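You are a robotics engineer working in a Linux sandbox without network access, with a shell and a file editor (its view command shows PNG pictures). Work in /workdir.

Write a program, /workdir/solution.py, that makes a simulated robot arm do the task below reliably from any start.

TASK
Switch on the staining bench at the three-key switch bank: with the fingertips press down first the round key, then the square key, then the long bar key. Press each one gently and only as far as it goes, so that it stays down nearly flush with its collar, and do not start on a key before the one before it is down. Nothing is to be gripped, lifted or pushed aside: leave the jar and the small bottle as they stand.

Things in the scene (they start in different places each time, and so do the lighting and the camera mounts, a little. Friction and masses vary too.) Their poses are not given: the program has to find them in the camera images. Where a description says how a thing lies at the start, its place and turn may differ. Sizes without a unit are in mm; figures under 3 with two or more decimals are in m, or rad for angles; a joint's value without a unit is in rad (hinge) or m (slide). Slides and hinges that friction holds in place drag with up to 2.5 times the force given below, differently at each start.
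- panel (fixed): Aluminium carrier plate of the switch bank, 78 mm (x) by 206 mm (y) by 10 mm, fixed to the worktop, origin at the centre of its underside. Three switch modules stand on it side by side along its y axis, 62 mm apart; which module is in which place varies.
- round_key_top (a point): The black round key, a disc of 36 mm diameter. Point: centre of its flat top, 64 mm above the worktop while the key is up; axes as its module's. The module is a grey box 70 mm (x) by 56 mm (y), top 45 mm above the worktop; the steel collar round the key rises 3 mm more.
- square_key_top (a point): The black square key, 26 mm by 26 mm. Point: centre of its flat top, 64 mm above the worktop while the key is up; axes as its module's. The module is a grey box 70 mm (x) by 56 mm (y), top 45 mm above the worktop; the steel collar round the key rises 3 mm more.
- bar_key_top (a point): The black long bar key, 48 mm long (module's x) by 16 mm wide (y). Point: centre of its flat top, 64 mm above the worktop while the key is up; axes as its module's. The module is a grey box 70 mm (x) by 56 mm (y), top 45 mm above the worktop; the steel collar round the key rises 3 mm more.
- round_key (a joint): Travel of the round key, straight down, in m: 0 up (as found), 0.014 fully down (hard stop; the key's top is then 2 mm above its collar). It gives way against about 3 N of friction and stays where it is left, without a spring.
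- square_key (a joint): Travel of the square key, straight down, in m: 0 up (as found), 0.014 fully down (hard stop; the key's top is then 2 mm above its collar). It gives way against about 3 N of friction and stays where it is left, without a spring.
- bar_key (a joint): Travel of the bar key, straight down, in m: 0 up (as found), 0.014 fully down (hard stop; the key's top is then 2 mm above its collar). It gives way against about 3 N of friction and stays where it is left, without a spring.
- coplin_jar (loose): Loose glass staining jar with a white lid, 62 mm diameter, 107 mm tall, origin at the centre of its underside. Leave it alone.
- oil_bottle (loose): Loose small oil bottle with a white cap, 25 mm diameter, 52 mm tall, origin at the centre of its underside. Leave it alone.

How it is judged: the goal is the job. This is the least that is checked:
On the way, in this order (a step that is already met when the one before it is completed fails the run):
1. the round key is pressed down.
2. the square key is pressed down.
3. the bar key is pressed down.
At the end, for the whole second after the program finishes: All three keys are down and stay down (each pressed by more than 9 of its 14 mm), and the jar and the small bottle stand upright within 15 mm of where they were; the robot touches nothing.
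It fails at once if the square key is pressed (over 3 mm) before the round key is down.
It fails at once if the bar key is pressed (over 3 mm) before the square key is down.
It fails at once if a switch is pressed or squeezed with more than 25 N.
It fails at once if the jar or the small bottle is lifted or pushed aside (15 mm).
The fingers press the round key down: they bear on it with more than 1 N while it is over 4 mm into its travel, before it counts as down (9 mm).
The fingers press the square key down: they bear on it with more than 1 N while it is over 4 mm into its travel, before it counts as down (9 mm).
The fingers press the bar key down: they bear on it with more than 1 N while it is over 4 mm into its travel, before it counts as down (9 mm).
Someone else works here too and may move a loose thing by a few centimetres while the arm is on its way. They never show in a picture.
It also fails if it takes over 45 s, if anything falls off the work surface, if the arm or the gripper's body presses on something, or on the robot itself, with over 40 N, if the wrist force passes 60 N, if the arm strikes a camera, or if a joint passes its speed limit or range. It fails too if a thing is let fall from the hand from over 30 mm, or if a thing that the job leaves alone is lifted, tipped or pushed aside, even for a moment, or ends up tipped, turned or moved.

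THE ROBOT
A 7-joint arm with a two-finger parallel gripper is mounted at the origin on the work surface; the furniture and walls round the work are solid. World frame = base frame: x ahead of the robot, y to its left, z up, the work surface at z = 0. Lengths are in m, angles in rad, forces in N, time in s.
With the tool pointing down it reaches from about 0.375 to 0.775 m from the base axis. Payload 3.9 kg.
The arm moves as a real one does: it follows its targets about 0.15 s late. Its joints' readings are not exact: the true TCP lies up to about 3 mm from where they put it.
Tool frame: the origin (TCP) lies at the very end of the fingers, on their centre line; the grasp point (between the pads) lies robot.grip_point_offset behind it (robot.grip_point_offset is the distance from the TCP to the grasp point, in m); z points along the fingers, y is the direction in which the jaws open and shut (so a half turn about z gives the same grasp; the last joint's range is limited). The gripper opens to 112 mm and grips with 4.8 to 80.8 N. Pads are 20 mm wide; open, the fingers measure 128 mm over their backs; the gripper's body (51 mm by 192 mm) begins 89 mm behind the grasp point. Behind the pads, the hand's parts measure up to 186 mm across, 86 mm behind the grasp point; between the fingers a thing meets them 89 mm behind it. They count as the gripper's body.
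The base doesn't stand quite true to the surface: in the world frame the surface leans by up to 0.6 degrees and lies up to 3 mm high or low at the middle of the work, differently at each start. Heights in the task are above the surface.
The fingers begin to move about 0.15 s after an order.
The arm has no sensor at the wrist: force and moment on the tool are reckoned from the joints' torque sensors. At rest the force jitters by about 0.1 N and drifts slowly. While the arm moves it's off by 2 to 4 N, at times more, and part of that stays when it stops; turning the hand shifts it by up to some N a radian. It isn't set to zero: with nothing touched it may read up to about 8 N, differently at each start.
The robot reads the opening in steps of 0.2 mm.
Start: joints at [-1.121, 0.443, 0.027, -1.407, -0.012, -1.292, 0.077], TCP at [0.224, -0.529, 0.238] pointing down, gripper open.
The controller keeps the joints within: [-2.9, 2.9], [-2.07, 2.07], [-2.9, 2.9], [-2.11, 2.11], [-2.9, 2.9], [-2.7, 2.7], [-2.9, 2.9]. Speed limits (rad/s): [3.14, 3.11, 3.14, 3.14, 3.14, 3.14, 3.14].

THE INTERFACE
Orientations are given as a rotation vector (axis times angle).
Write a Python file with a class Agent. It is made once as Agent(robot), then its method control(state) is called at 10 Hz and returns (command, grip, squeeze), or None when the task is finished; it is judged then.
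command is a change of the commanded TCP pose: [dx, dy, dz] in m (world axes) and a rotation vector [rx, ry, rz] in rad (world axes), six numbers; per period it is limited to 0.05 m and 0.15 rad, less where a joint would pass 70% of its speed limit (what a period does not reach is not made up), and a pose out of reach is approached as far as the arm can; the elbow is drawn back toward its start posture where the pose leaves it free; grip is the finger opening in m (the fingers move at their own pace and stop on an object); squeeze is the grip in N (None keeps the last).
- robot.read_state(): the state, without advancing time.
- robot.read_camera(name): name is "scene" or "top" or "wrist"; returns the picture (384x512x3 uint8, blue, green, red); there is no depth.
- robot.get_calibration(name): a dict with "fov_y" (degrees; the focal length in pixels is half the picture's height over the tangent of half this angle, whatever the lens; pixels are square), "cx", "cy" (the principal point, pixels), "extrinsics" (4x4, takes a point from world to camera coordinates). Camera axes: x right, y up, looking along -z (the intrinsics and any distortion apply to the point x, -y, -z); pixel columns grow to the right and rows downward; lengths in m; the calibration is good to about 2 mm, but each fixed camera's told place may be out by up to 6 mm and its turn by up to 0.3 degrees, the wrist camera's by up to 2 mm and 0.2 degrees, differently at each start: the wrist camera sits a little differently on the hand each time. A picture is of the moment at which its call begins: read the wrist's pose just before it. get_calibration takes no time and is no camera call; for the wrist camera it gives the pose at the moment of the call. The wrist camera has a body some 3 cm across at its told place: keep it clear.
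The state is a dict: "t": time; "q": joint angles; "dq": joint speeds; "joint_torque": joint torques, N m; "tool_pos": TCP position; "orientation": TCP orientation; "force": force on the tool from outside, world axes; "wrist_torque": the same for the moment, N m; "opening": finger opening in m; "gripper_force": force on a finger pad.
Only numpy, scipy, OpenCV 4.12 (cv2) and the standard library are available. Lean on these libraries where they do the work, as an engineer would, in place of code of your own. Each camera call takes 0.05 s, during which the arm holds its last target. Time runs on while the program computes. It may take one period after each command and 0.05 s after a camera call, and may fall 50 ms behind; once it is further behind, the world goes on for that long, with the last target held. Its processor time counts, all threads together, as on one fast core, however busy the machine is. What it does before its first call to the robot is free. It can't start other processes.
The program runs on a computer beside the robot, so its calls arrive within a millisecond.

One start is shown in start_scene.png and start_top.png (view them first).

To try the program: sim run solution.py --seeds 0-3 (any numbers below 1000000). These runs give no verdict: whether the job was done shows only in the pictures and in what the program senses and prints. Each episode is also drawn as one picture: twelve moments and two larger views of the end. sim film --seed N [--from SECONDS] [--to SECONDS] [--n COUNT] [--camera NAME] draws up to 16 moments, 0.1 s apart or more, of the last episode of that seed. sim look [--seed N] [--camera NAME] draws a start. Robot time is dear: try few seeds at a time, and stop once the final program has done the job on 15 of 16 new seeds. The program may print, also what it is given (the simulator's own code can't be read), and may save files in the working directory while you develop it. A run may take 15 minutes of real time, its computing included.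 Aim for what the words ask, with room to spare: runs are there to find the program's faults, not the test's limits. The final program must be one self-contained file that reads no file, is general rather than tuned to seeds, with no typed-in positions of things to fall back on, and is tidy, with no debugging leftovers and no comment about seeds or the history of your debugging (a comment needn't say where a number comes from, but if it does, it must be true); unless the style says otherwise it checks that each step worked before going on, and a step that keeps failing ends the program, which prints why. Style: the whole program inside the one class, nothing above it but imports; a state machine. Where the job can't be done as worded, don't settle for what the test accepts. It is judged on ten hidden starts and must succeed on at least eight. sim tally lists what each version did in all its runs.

View /workdir/start_scene.png

View /workdir/start_top.png

```bash
cd /workdir; ls -la; sim --help; sim run --help; sim look --help; sim film --help
```

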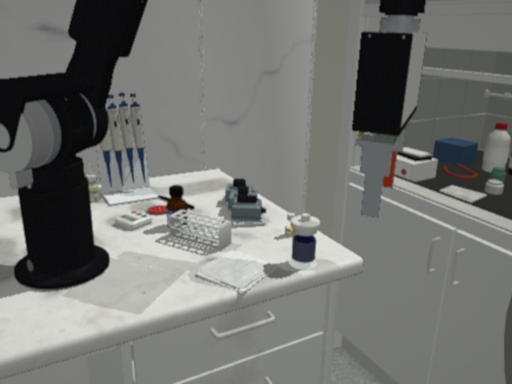

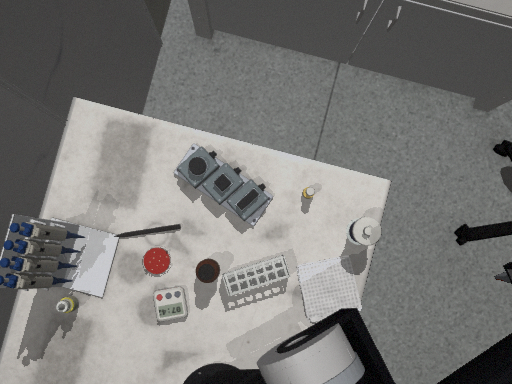

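```text
total 552
drwxr-xr-x  3 agent agent   4096 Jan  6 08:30 .
drwxr-xr-x 23 root  root    4096 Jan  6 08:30 ..
drwxr-xr-x  2 agent agent   4096 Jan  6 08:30 pics
-rw-r--r--  1 agent agent 226255 Jan  1  1970 start_scene.png
-rw-r--r--  1 agent agent 320516 Jan  1  1970 start_top.png
usage: sim [-h] {run,look,film,tally} ...

positional arguments:
  {run,look,film,tally}

options:
  -h, --help            show this help message and exit
usage: sim run [-h] [--seeds SEEDS] [--film] program

positional arguments:
  program

options:
  -h, --help     show this help message and exit
  --seeds SEEDS
  --film
usage: sim look [-h] [--seed SEED] [--camera CAMERA]

options:
  -h, --help       show this help message and exit
  --seed SEED
  --camera CAMERA
usage: sim film [-h] [--seed SEED] [--from START] [--to STOP] [--n N]
                [--camera CAMERA]

options:
  -h, --help       show this help message and exit
  --seed SEED
  --from START
  --to STOP
  --n N
  --camera CAMERA
```

```bash
cd /workdir; mkdir -p dev; cat > probe.py <<'E'
import numpy as np, cv2, pickle, time, os
class Agent:
    def __init__(s, robot):
        s.r=robot
    def control(s, st):
        d={'st':st}
        for n in ('scene','top','wrist'):
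            d[n+'_cal']=s.r.get_calibration(n); d[n]=s.r.read_camera(n)
        k=len([f for f in os.listdir('dev') if f.startswith('p')])
        pickle.dump(d,open('dev/p%d.pkl'%k,'wb'))
        if k==0:
            np.set_printoptions(precision=4,suppress=True)
            print(st, s.r.grip_point_offset, [x for x in dir(s.r) if x[0]!='_'])
            for n in ('scene','top','wrist'): print(n,d[n+'_cal'])
        return None
E
sim run probe.py --seeds 0-7; ls dev pics
```

```text
seed 0: ran (1.45 s)
  peaks (forces smoothed over 0.04 s; joint_speed as a share of its limit): {'wrist_N': 0.14, 'joint_speed': 0.0}
seed 1: ran (1.45 s)
  peaks (forces smoothed over 0.04 s; joint_speed as a share of its limit): {'wrist_N': 0.16, 'joint_speed': 0.0}
seed 2: ran (1.45 s)
  peaks (forces smoothed over 0.04 s; joint_speed as a share of its limit): {'wrist_N': 0.02, 'joint_speed': 0.0}
seed 3: ran (1.45 s)
  peaks (forces smoothed over 0.04 s; joint_speed as a share of its limit): {'wrist_N': 0.02, 'joint_speed': 0.0}
  printed:
    {'t': 0.0, 'q': array([-1.1211,  0.4435,  0.0275, -1.408 , -0.0121, -1.2916,  0.077 ]), 'dq': array([ 0.0002,  0.0008, -0.0003, -0.0003,  0.    , -0.0014,  0.0001]), 'joint_torque': array([ -1.2501, -40.1247,  -2.3542,  12.3592,  -0.9321,  -0.0454,
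             0.0922]), 'tool_pos': array([ 0.2243, -0.5291,  0.2378]), 'orientation': array([-2.6186,  1.7342,  0.0018]), 'force': array([1.3501, 0.6965, 1.4971]), 'wrist_torque': array([-0.0185, -0.1009,  0.0553]), 'gripper_force': 0.0, 'opening': 0.11205200000000001} 0.0115 ['IKError', 'get_calibration', 'grip_point_offset', 'read_camera', 'read_state']
    scene {'fov_y': 44.765098773832776, 'cx': 256.3984539739504, 'cy': 189.95855414169657, 'extrinsics': array([[ 0.7409, -0.6709,  0.0308, -0.3654],
           [ 0.1995,  0.2636,  0.9438, -0.1419],
           [-0.6413, -0.6931,  0.3292, -0.9187],
           [ 0.    ,  0.    ,  0.    ,  1.    ]])}
    top {'fov_y': 32.619338439350024, 'cx': 251.39295403475478, 'cy': 193.55883112612534, 'extrinsics': array([[-0.0125, -0.9999, -0.0061, -0.0598],
           [ 0.9981, -0.0128,  0.0595, -0.4432],
           [-0.0596, -0.0054,  0.9982, -1.373 ],
           [ 0.    ,  0.    ,  0.    ,  1.    ]])}
    wrist {'fov_y': 55.29306187373246, 'cx': 252.7074565375199, 'cy': 192.015677624532, 'extrinsics': array([[-0.9209, -0.3897,  0.0004, -0.0177],
           [ 0.3804, -0.8992, -0.2163, -0.5333],
           [ 0.0846, -0.1991,  0.9763, -0.5583],
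           [ 0.    ,  0.    ,  0.    ,  1.    ]])}
seed 4: ran (1.45 s)
  peaks (forces smoothed over 0.04 s; joint_speed as a share of its limit): {'wrist_N': 0.02, 'joint_speed': 0.0}
seed 5: ran (1.45 s)
  peaks (forces smoothed over 0.04 s; joint_speed as a share of its limit): {'wrist_N': 0.15, 'joint_speed': 0.0}
seed 6: ran (1.45 s)
  peaks (forces smoothed over 0.04 s; joint_speed as a share of its limit): {'wrist_N': 0.02, 'joint_speed': 0.0}
seed 7: ran (1.45 s)
  peaks (forces smoothed over 0.04 s; joint_speed as a share of its limit): {'wrist_N': 0.03, 'joint_speed': 0.0}
8 run
dev:
p0.pkl
p1.pkl
p2.pkl
p3.pkl
p4.pkl
p5.pkl
p6.pkl
p7.pkl

pics:
```

```bash
cd /workdir; ls -R . | head -50; cat > dev/v.py <<'E'
import pickle,cv2,numpy as np,glob
from scipy.spatial.transform import Rotation as R
np.set_printoptions(precision=4,suppress=True)
D=[pickle.load(open(f,'rb')) for f in sorted(glob.glob('dev/p*.pkl'))]
for n in('top','scene'):
    cv2.imwrite(f'dev/{n}.png',np.vstack([np.hstack([d[n] for d in D[i:i+3]]) for i in (0,3)]+[np.hstack([D[6][n],D[7][n],D[0]['wrist']])]))
for d in D:
    for n in('top','scene'):
        print(n,np.linalg.inv(d[n+'_cal']['extrinsics'])[:3,3],d[n+'_cal']['fov_y'],end=' ')
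    T=np.eye(4);T[:3,:3]=R.from_rotvec(d['st']['orientation']).as_matrix();T[:3,3]=d['st']['tool_pos']
    print()
print(np.linalg.inv(T)@np.linalg.inv(d['wrist_cal']['extrinsics']));print(T)
E
python3 dev/v.py
```

View /workdir/dev/top.png

View /workdir/dev/scene.png

```text
.:
dev
pics
probe.py
start_scene.png
start_top.png

./dev:
p0.pkl
p1.pkl
p2.pkl
p3.pkl
p4.pkl
p5.pkl
p6.pkl
p7.pkl

./pics:
top [ 0.3598 -0.0728  1.3965] 32.619338439350024 scene [-0.2901 -0.8445  0.4475] 44.765098773832776 
top [ 0.3727 -0.0579  1.3832] 32.619338439350024 scene [-0.2904 -0.8571  0.445 ] 44.765098773832776 
top [ 0.3836 -0.0601  1.3764] 32.619338439350024 scene [-0.2706 -0.836   0.4555] 44.765098773832776 
top [ 0.356  -0.0781  1.404 ] 32.619338439350024 scene [-0.296  -0.858   0.4478] 44.765098773832776 
top [ 0.3491 -0.0745  1.4017] 32.619338439350024 scene [-0.2835 -0.8308  0.4406] 44.765098773832776 
top [ 0.3666 -0.0836  1.4064] 32.619338439350024 scene [-0.2694 -0.8276  0.4782] 44.765098773832776 
top [ 0.3825 -0.0602  1.3759] 32.619338439350024 scene [-0.2763 -0.8316  0.4795] 44.765098773832776 
top [ 0.3671 -0.0631  1.3738] 32.619338439350024 scene [-0.3065 -0.8515  0.4351] 44.765098773832776 
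[[-0.0006  0.9766  0.215   0.0665]
 [ 1.      0.0007 -0.0003  0.0179]
 [-0.0004  0.215  -0.9766 -0.192 ]
 [ 0.      0.      0.      1.    ]]
[[ 0.3902 -0.9207 -0.0005  0.2243]
 [-0.9207 -0.3902  0.0013 -0.5291]
 [-0.0014 -0.0001 -1.      0.2378]
 [ 0.      0.      0.      1.    ]]
```

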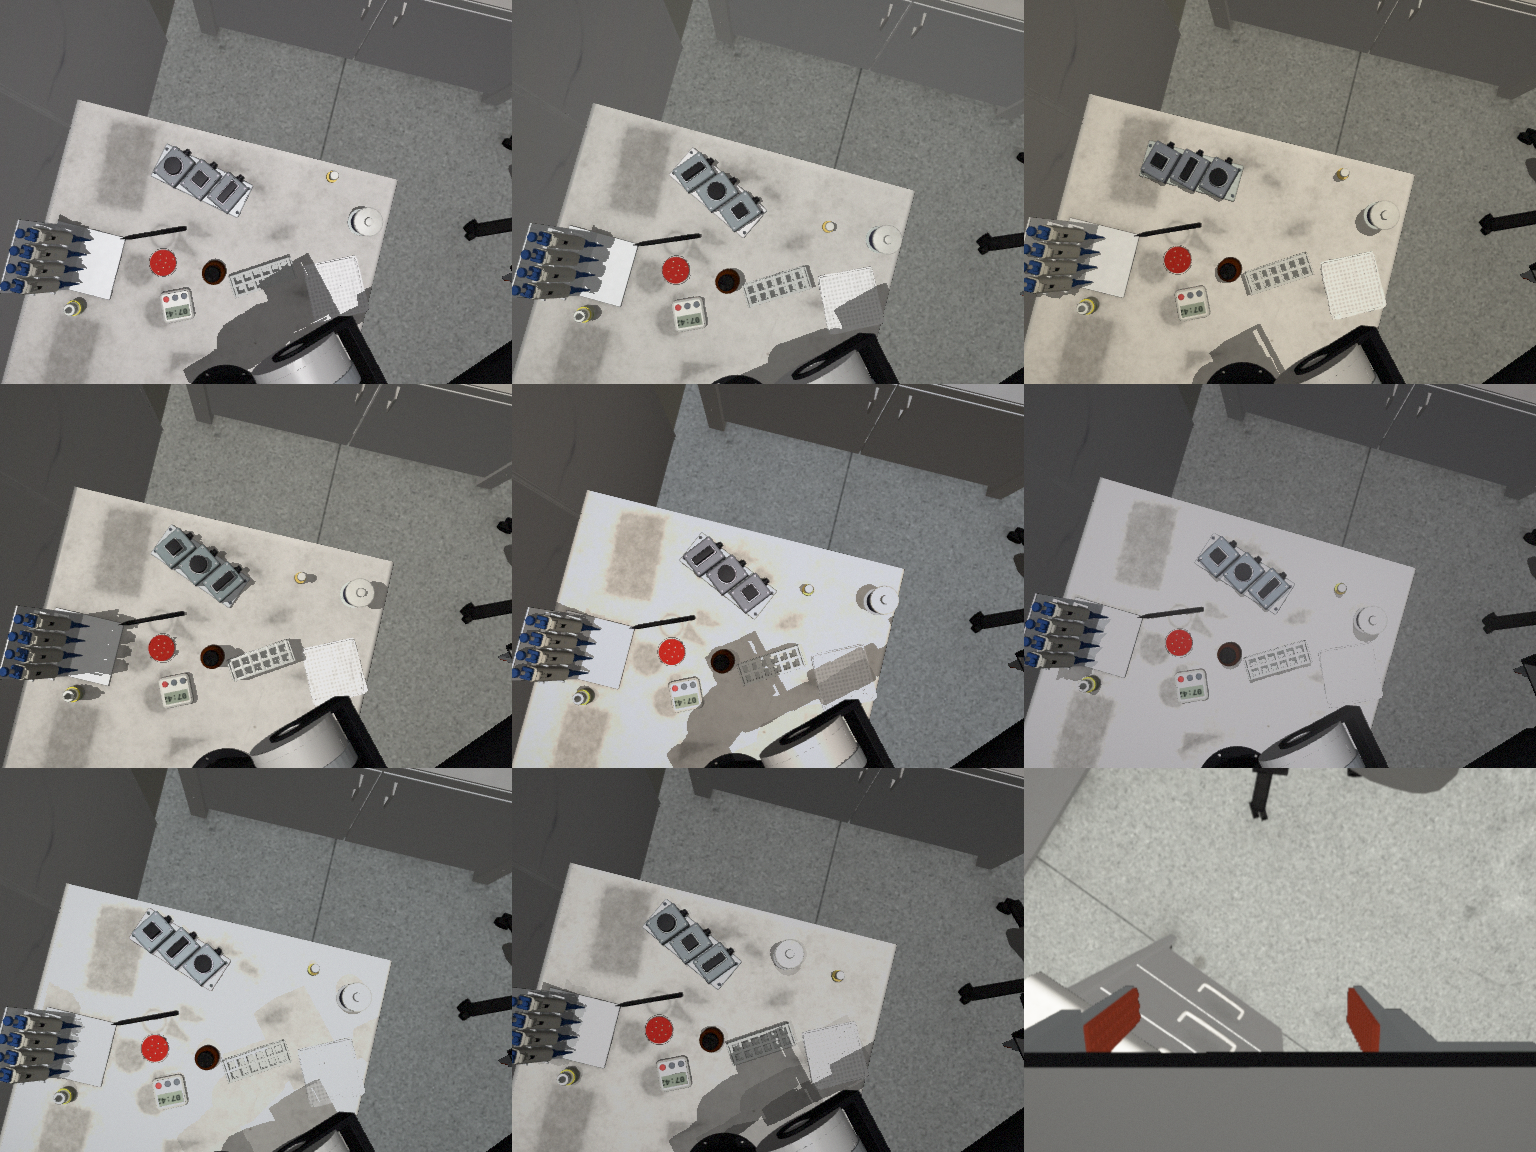

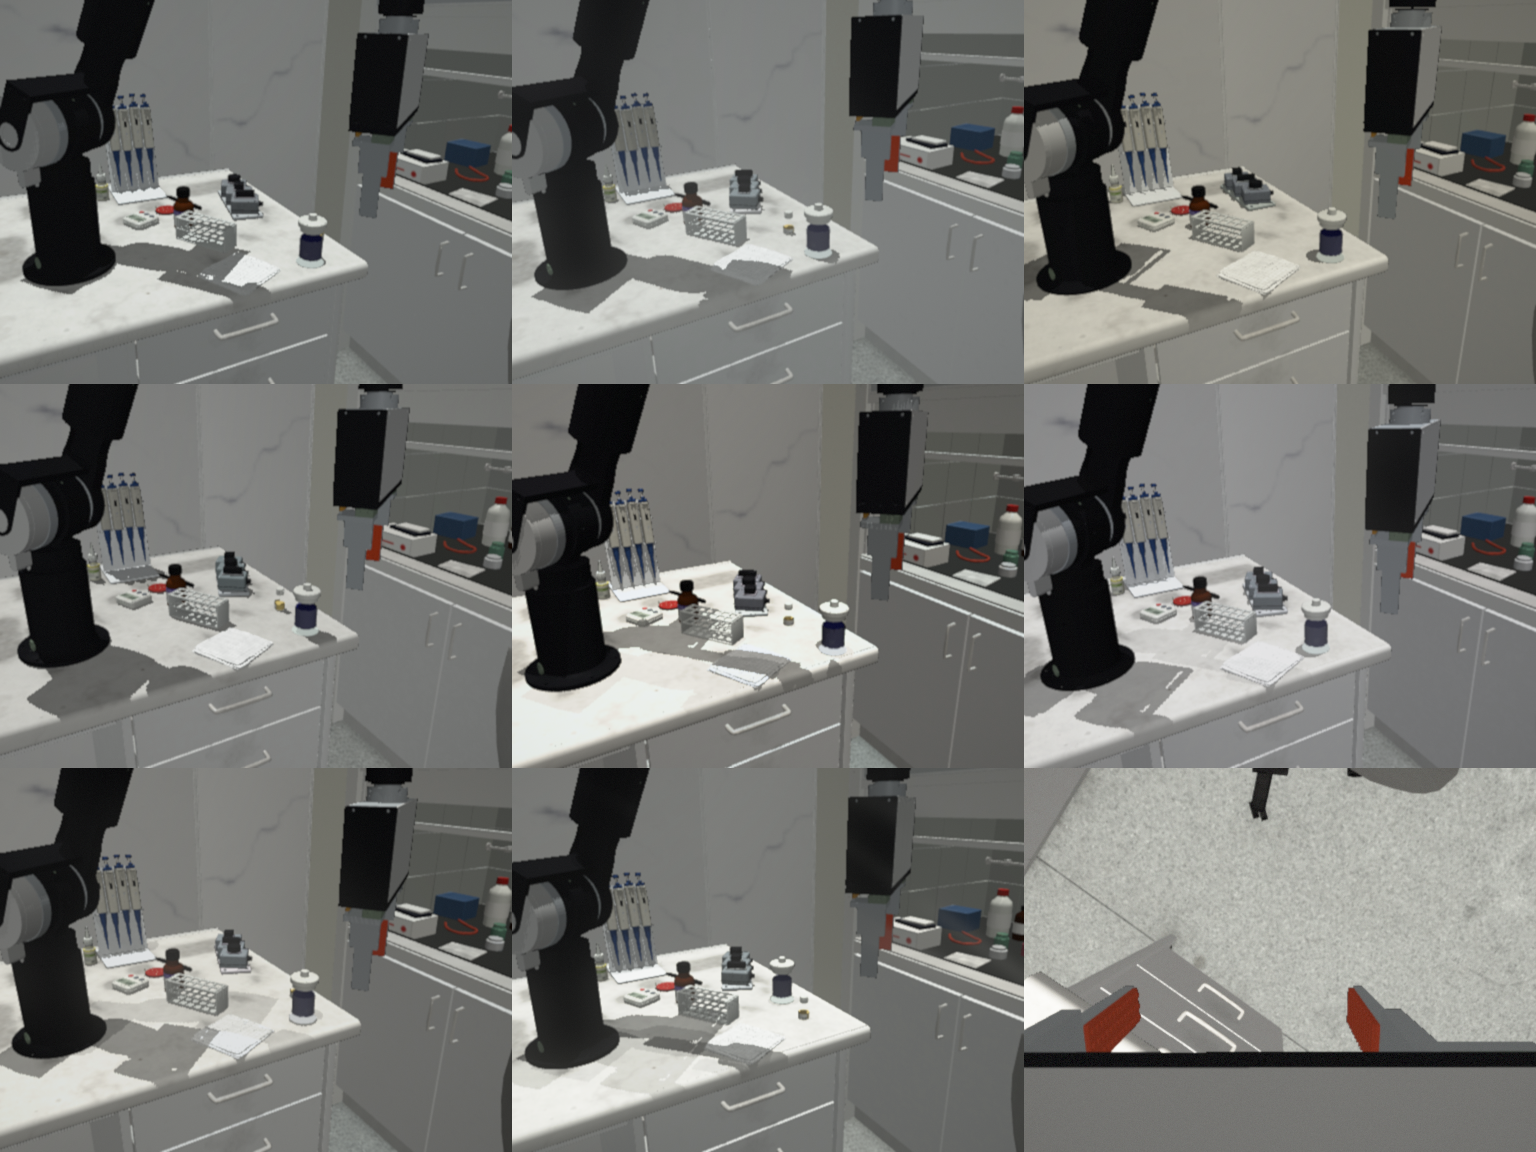

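```bash
cd /workdir; cat > dev/r.py <<'E'
import pickle,cv2,numpy as np,glob
def proj(cal,P):
    E=cal['extrinsics'];c=P@E[:3,:3].T+E[:3,3];f=192/np.tan(np.radians(cal['fov_y'])/2)
    return np.stack([cal['cx']+f*c[...,0]/-c[...,2],cal['cy']-f*c[...,1]/-c[...,2]],-1)
D=[pickle.load(open(f,'rb')) for f in sorted(glob.glob('dev/p*.pkl'))]
o=[]
for d in D:
    X,Y=np.meshgrid(np.arange(.65,.35,-.0006),np.arange(.18,-.12,-.0006),indexing='ij')
    uv=proj(d['top_cal'],np.stack([X,Y,X*0+.064],-1)).astype('f4')
    o.append(cv2.remap(d['top'],uv,None,cv2.INTER_CUBIC))
o.append(o[0]*0)
cv2.imwrite('dev/z.png',np.vstack([np.hstack(o[i:i+3]) for i in(0,3,6)]))
E
python3 dev/r.py
```

View /workdir/dev/z.png

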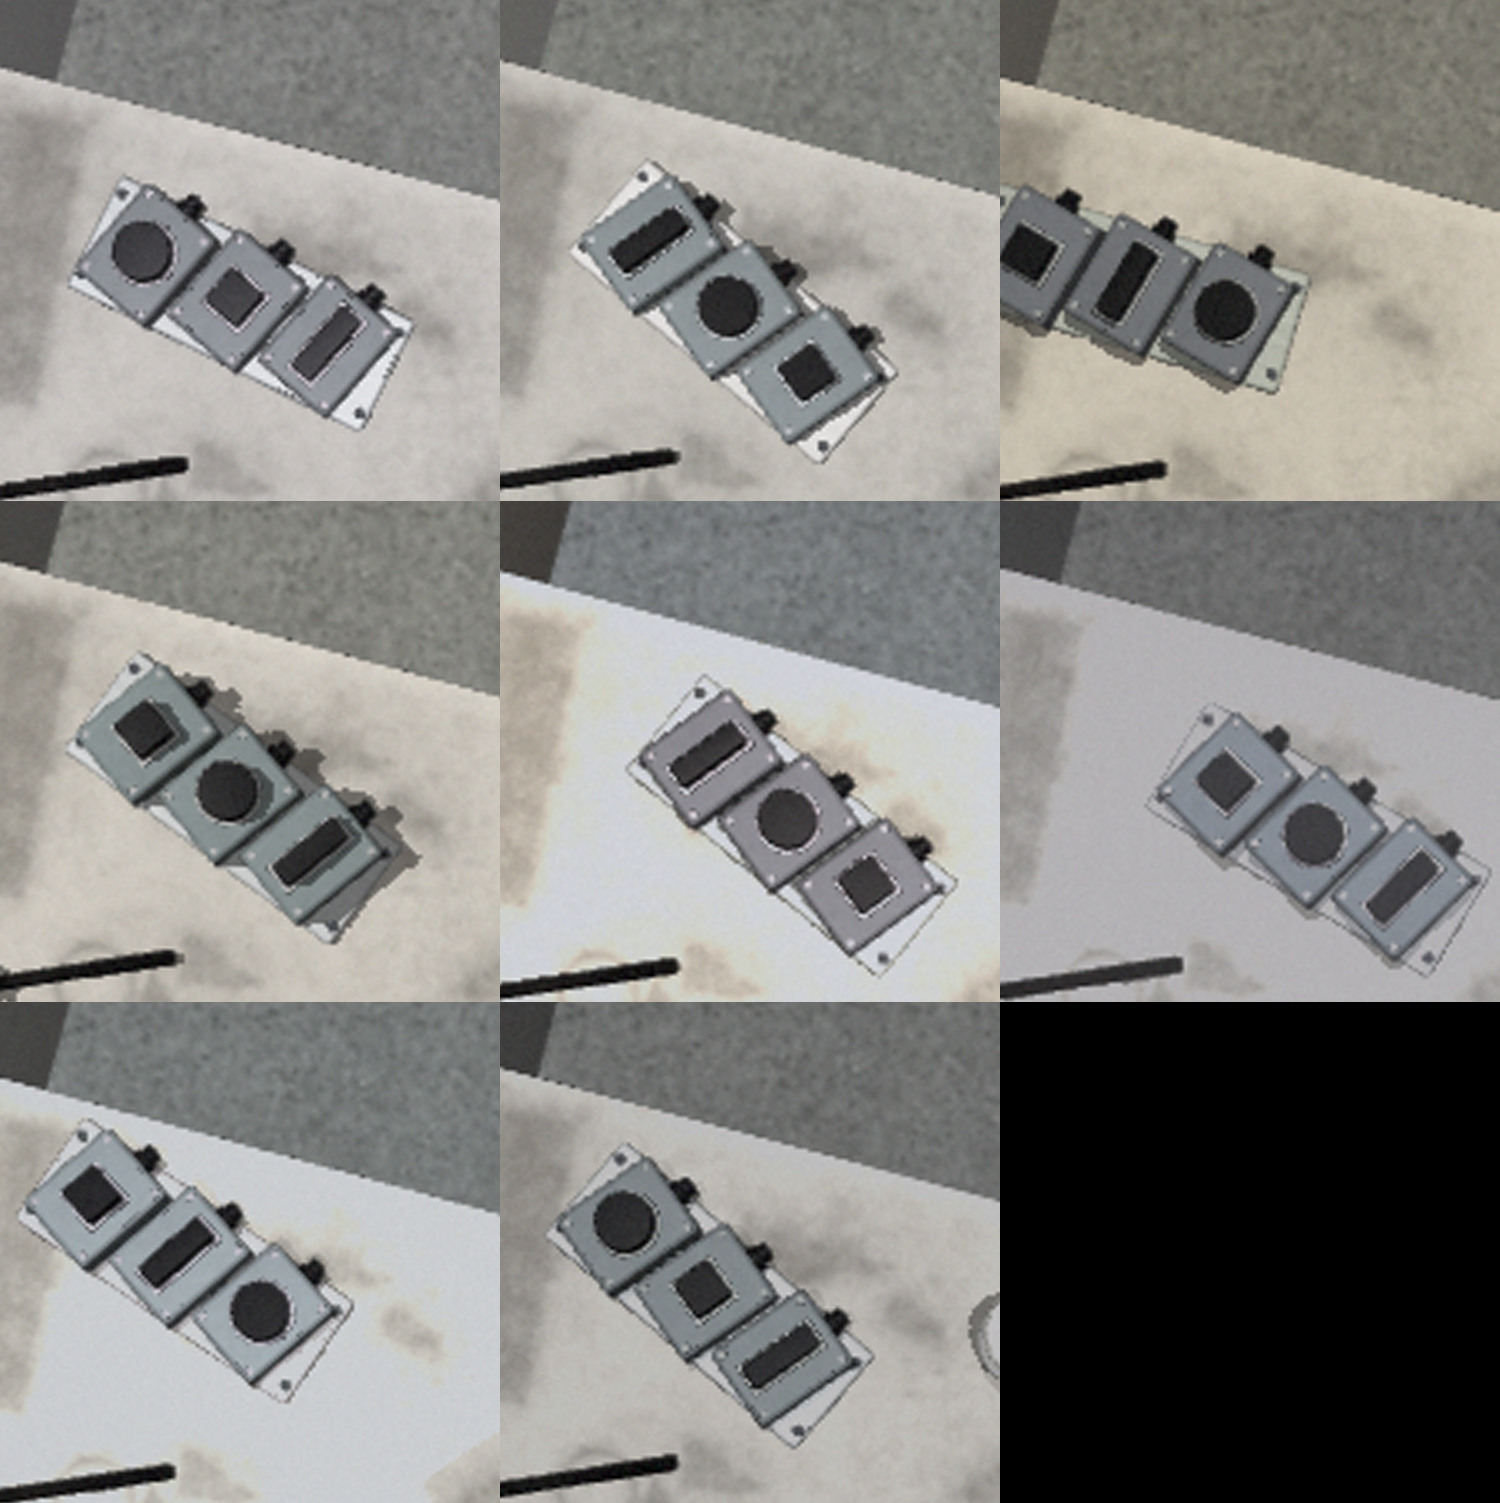

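```bash
cd /workdir; cat > solution.py <<'E'
import itertools

import cv2
import numpy as np
from scipy.spatial.transform import Rotation


class Agent:
    ORDER = ("round", "square", "bar")
    KEY_SIZE = {"round": (0.036, 0.036), "square": (0.026, 0.026), "bar": (0.048, 0.016)}
    KEY_SYMMETRY = {"round": 1, "square": 90, "bar": 180}
    KEY_TOP = 0.064
    PITCH = 0.062
    PERIOD = 0.1
    LOOK_Z = 0.16
    HOVER_Z = 0.085

    def __init__(self, robot):
        self.robot = robot
        self.phase = self.survey
        self.path = []
        self.grip = 0.112
        self.todo = list(self.ORDER)

    def control(self, state):
        self.s = state
        if self.path:
            return self.path.pop(0), self.grip, 20.0
        if self.phase is None:
            return None
        c = self.phase()
        return (np.zeros(6) if c is None else c), self.grip, 20.0

    def move(self, pos, yaw, speed=0.3):
        goal = Rotation.from_euler("xz", [np.pi, yaw])
        turn = (goal * Rotation.from_rotvec(self.s["orientation"]).inv()).as_rotvec()
        shift = np.asarray(pos) - self.s["tool_pos"]
        T = 0.4 + max(np.linalg.norm(shift) / speed, np.linalg.norm(turn) / 0.6)
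        u = np.linspace(0, 1, int(T / self.PERIOD) + 2)
        self.path = [w * np.r_[shift, turn] for w in np.diff(3 * u**2 - 2 * u**3)] + [np.zeros(6)] * 5

    def rectify(self, image, cal, centre, half, res):
        n = int(half / res)
        ax = np.arange(-n, n + 1) * res
        x, y = np.meshgrid(centre[0] + ax, centre[1] + ax)
        E = np.asarray(cal["extrinsics"])
        c = np.dstack([x, y, np.full_like(x, self.KEY_TOP)]) @ E[:3, :3].T + E[:3, 3]
        f = image.shape[0] / 2 / np.tan(np.radians(cal["fov_y"]) / 2)
        u = cal["cx"] - f * c[..., 0] / c[..., 2]
        v = cal["cy"] + f * c[..., 1] / c[..., 2]
        g = np.log(cv2.cvtColor(image, cv2.COLOR_BGR2GRAY).astype("f4") + 20)
        return cv2.remap(g, u.astype("f4"), v.astype("f4"), cv2.INTER_LINEAR, borderMode=cv2.BORDER_REPLICATE)

    def template(self, name, yaw, res):
        n = int(0.03 / res)
        ax = np.arange(-n, n + 1) * res
        x, y = np.meshgrid(ax, ax)
        a, b = x * np.cos(yaw) + y * np.sin(yaw), y * np.cos(yaw) - x * np.sin(yaw)
        w, h = self.KEY_SIZE[name]
        d = np.hypot(x, y) - w / 2 if name == "round" else np.maximum(abs(a) - w / 2, abs(b) - h / 2)
        return np.clip(0.5 + d / res, 0, 1).astype("f4"), (d < 0.007).astype("f4")

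    def candidates(self, name, view, centre, res, count):
        yaws = np.radians(np.arange(0, self.KEY_SYMMETRY[name], 7.5))
        maps = []
        for yaw in yaws:
            t, m = self.template(name, yaw, res)
            maps.append(cv2.matchTemplate(view, t, cv2.TM_CCOEFF_NORMED, mask=m))
        maps = np.nan_to_num(np.array(maps), nan=0, posinf=0, neginf=0)
        maps[maps > 1] = 0
        best = maps.max(0)
        out = []
        for _ in range(count):
            _, score, _, p = cv2.minMaxLoc(best)
            out.append((score, centre + (np.array(p) - best.shape[0] // 2) * res, yaws[maps[:, p[1], p[0]].argmax()]))
            cv2.circle(best, p, int(0.02 / res), -1, -1)
        return out

    def find_keys(self, image, cal, centre, half, res, count):
        view = self.rectify(image, cal, centre, half, res)
        rows = []
        for trio in itertools.product(*(self.candidates(n, view, centre, res, count) for n in self.ORDER)):
            p = [k[1] for k in trio]
            gaps = np.sort([np.linalg.norm(a - b) for a, b in itertools.combinations(p, 2)])
            if np.abs(gaps - self.PITCH * np.array([1, 1, 2])).max() < 0.006:
                rows.append(trio)
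        if not rows:
            return None
        return dict(zip(self.ORDER, max(rows, key=lambda r: sum(k[0] for k in r))))

    def survey(self):
        cal = self.robot.get_calibration("top")
        self.keys = self.find_keys(self.robot.read_camera("top"), cal, np.array([0.5, 0.0]), 0.36, 0.002, 8)
        print(self.keys)
        self.centre = np.mean([k[1] for k in self.keys.values()], 0)
        self.yaw = (self.keys["bar"][2] + np.pi / 2) % np.pi - np.pi / 2
        self.move([*(self.centre - 0.066 * np.array([np.cos(self.yaw), np.sin(self.yaw)])), self.LOOK_Z], self.yaw)
        self.phase = self.inspect

    def inspect(self):
        cal = self.robot.get_calibration("wrist")
        self.keys = self.find_keys(self.robot.read_camera("wrist"), cal, self.centre, 0.11, 0.001, 3)
        print(self.keys)
        self.grip = 0.0
        self.phase = self.hover

    def hover(self):
        self.move([*self.keys[self.todo[0]][1], self.HOVER_Z], self.yaw, 0.12)
        self.phase = self.tare

    def tare(self):
        self.f0 = self.s["force"][2]
        self.phase = self.press

    def press(self):
        z = self.s["tool_pos"][2]
        if self.s["force"][2] - self.f0 > 12 or z < 0.043:
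            self.move([*self.s["tool_pos"][:2], self.HOVER_Z], self.yaw, 0.1)
            self.todo.pop(0)
            self.phase = self.hover if self.todo else None
            return self.path.pop(0)
        return np.array([0, 0, -0.001 if z > 0.058 else -0.0004, 0, 0, 0])
E
cat > dev/wrap.txt <<'E'

import pickle as _pk, os as _os
_Base = Agent
class _R:
    def __init__(s, r, log): s.r=r; s.log=log
    def __getattr__(s,k): return getattr(s.r,k)
    def read_camera(s,n):
        c=s.r.get_calibration(n); im=s.r.read_camera(n); s.log['im'].append((n,c,im)); return im
class Agent(_Base):
    def __init__(s, r):
        s._log={'st':[],'im':[]}; s._raw=r
        super().__init__(_R(r,s._log))
    def control(s, st):
        ph=getattr(s.phase,'__name__',str(s.phase))+('*' if s.path else '')
        try: o=super().control(st)
        except Exception:
            s._save(); raise
        s._log['st'].append((ph,st,o))
        if o is None: s._save()
        return o
    def _save(s):
        s._log['keys']=getattr(s,'keys',None)
        n='dev/log_%s_%08x.pkl'%('TAG',int(abs(s._log['st'][0][1]['force'][0])*1e8) if s._log['st'] else 0)
        _pk.dump(s._log,open(n,'wb')); print(n)
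E
cat > dev/go.sh <<'E'
cd /workdir; cat solution.py > trial.py; sed "s/TAG/$1/" dev/wrap.txt >> trial.py; sim run trial.py --seeds $2
E
cat > dev/off.py <<'E'
import sys,pickle,glob,time,numpy as np
sys.path.insert(0,'.')
from solution import Agent
np.set_printoptions(precision=4,suppress=True)
a=Agent(None)
for f in sorted(glob.glob('dev/p*.pkl')):
    d=pickle.load(open(f,'rb'));t=time.process_time()
    k=a.find_keys(d['top'],d['top_cal'],np.array([.5,0]),.36,.002,8)
    print([(round(v[0],2),v[1],round(np.degrees(v[2]))) for v in k.values()],time.process_time()-t)
E
python3 dev/off.py
```

```text
[(0.89, array([0.5  , 0.094]), 0), (0.92, array([0.472, 0.04 ]), 45), (0.91, array([ 0.444, -0.016]), 142)] 0.8807783229999999
[(0.96, array([0.466, 0.042]), 0), (0.97, array([ 0.426, -0.004]), 38), (0.92, array([0.506, 0.09 ]), 128)] 0.7432881160000002
[(0.97, array([0.464, 0.046]), 0), (0.96, array([0.498, 0.164]), 60), (0.94, array([0.482, 0.104]), 150)] 0.7560079499999999
[(0.89, array([0.476, 0.042]), 0), (0.85, array([0.512, 0.092]), 38), (0.88, array([ 0.44 , -0.008]), 128)] 0.7491561519999999
[(0.94, array([0.46 , 0.008]), 0), (0.95, array([ 0.42, -0.04]), 38), (0.89, array([0.498, 0.056]), 128)] 0.7451154999999998
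[(0.98, array([ 0.45 , -0.008]), 0), (0.94, array([0.482, 0.046]), 45), (0.95, array([ 0.418, -0.06 ]), 135)] 0.7443670349999998
[(0.98, array([0.464, 0.024]), 0), (0.94, array([0.534, 0.124]), 38), (0.91, array([0.5  , 0.074]), 128)] 0.7401005999999999
[(0.94, array([0.518, 0.106]), 0), (0.91, array([0.478, 0.058]), 38), (0.92, array([0.438, 0.012]), 128)] 0.7363564820000006
```

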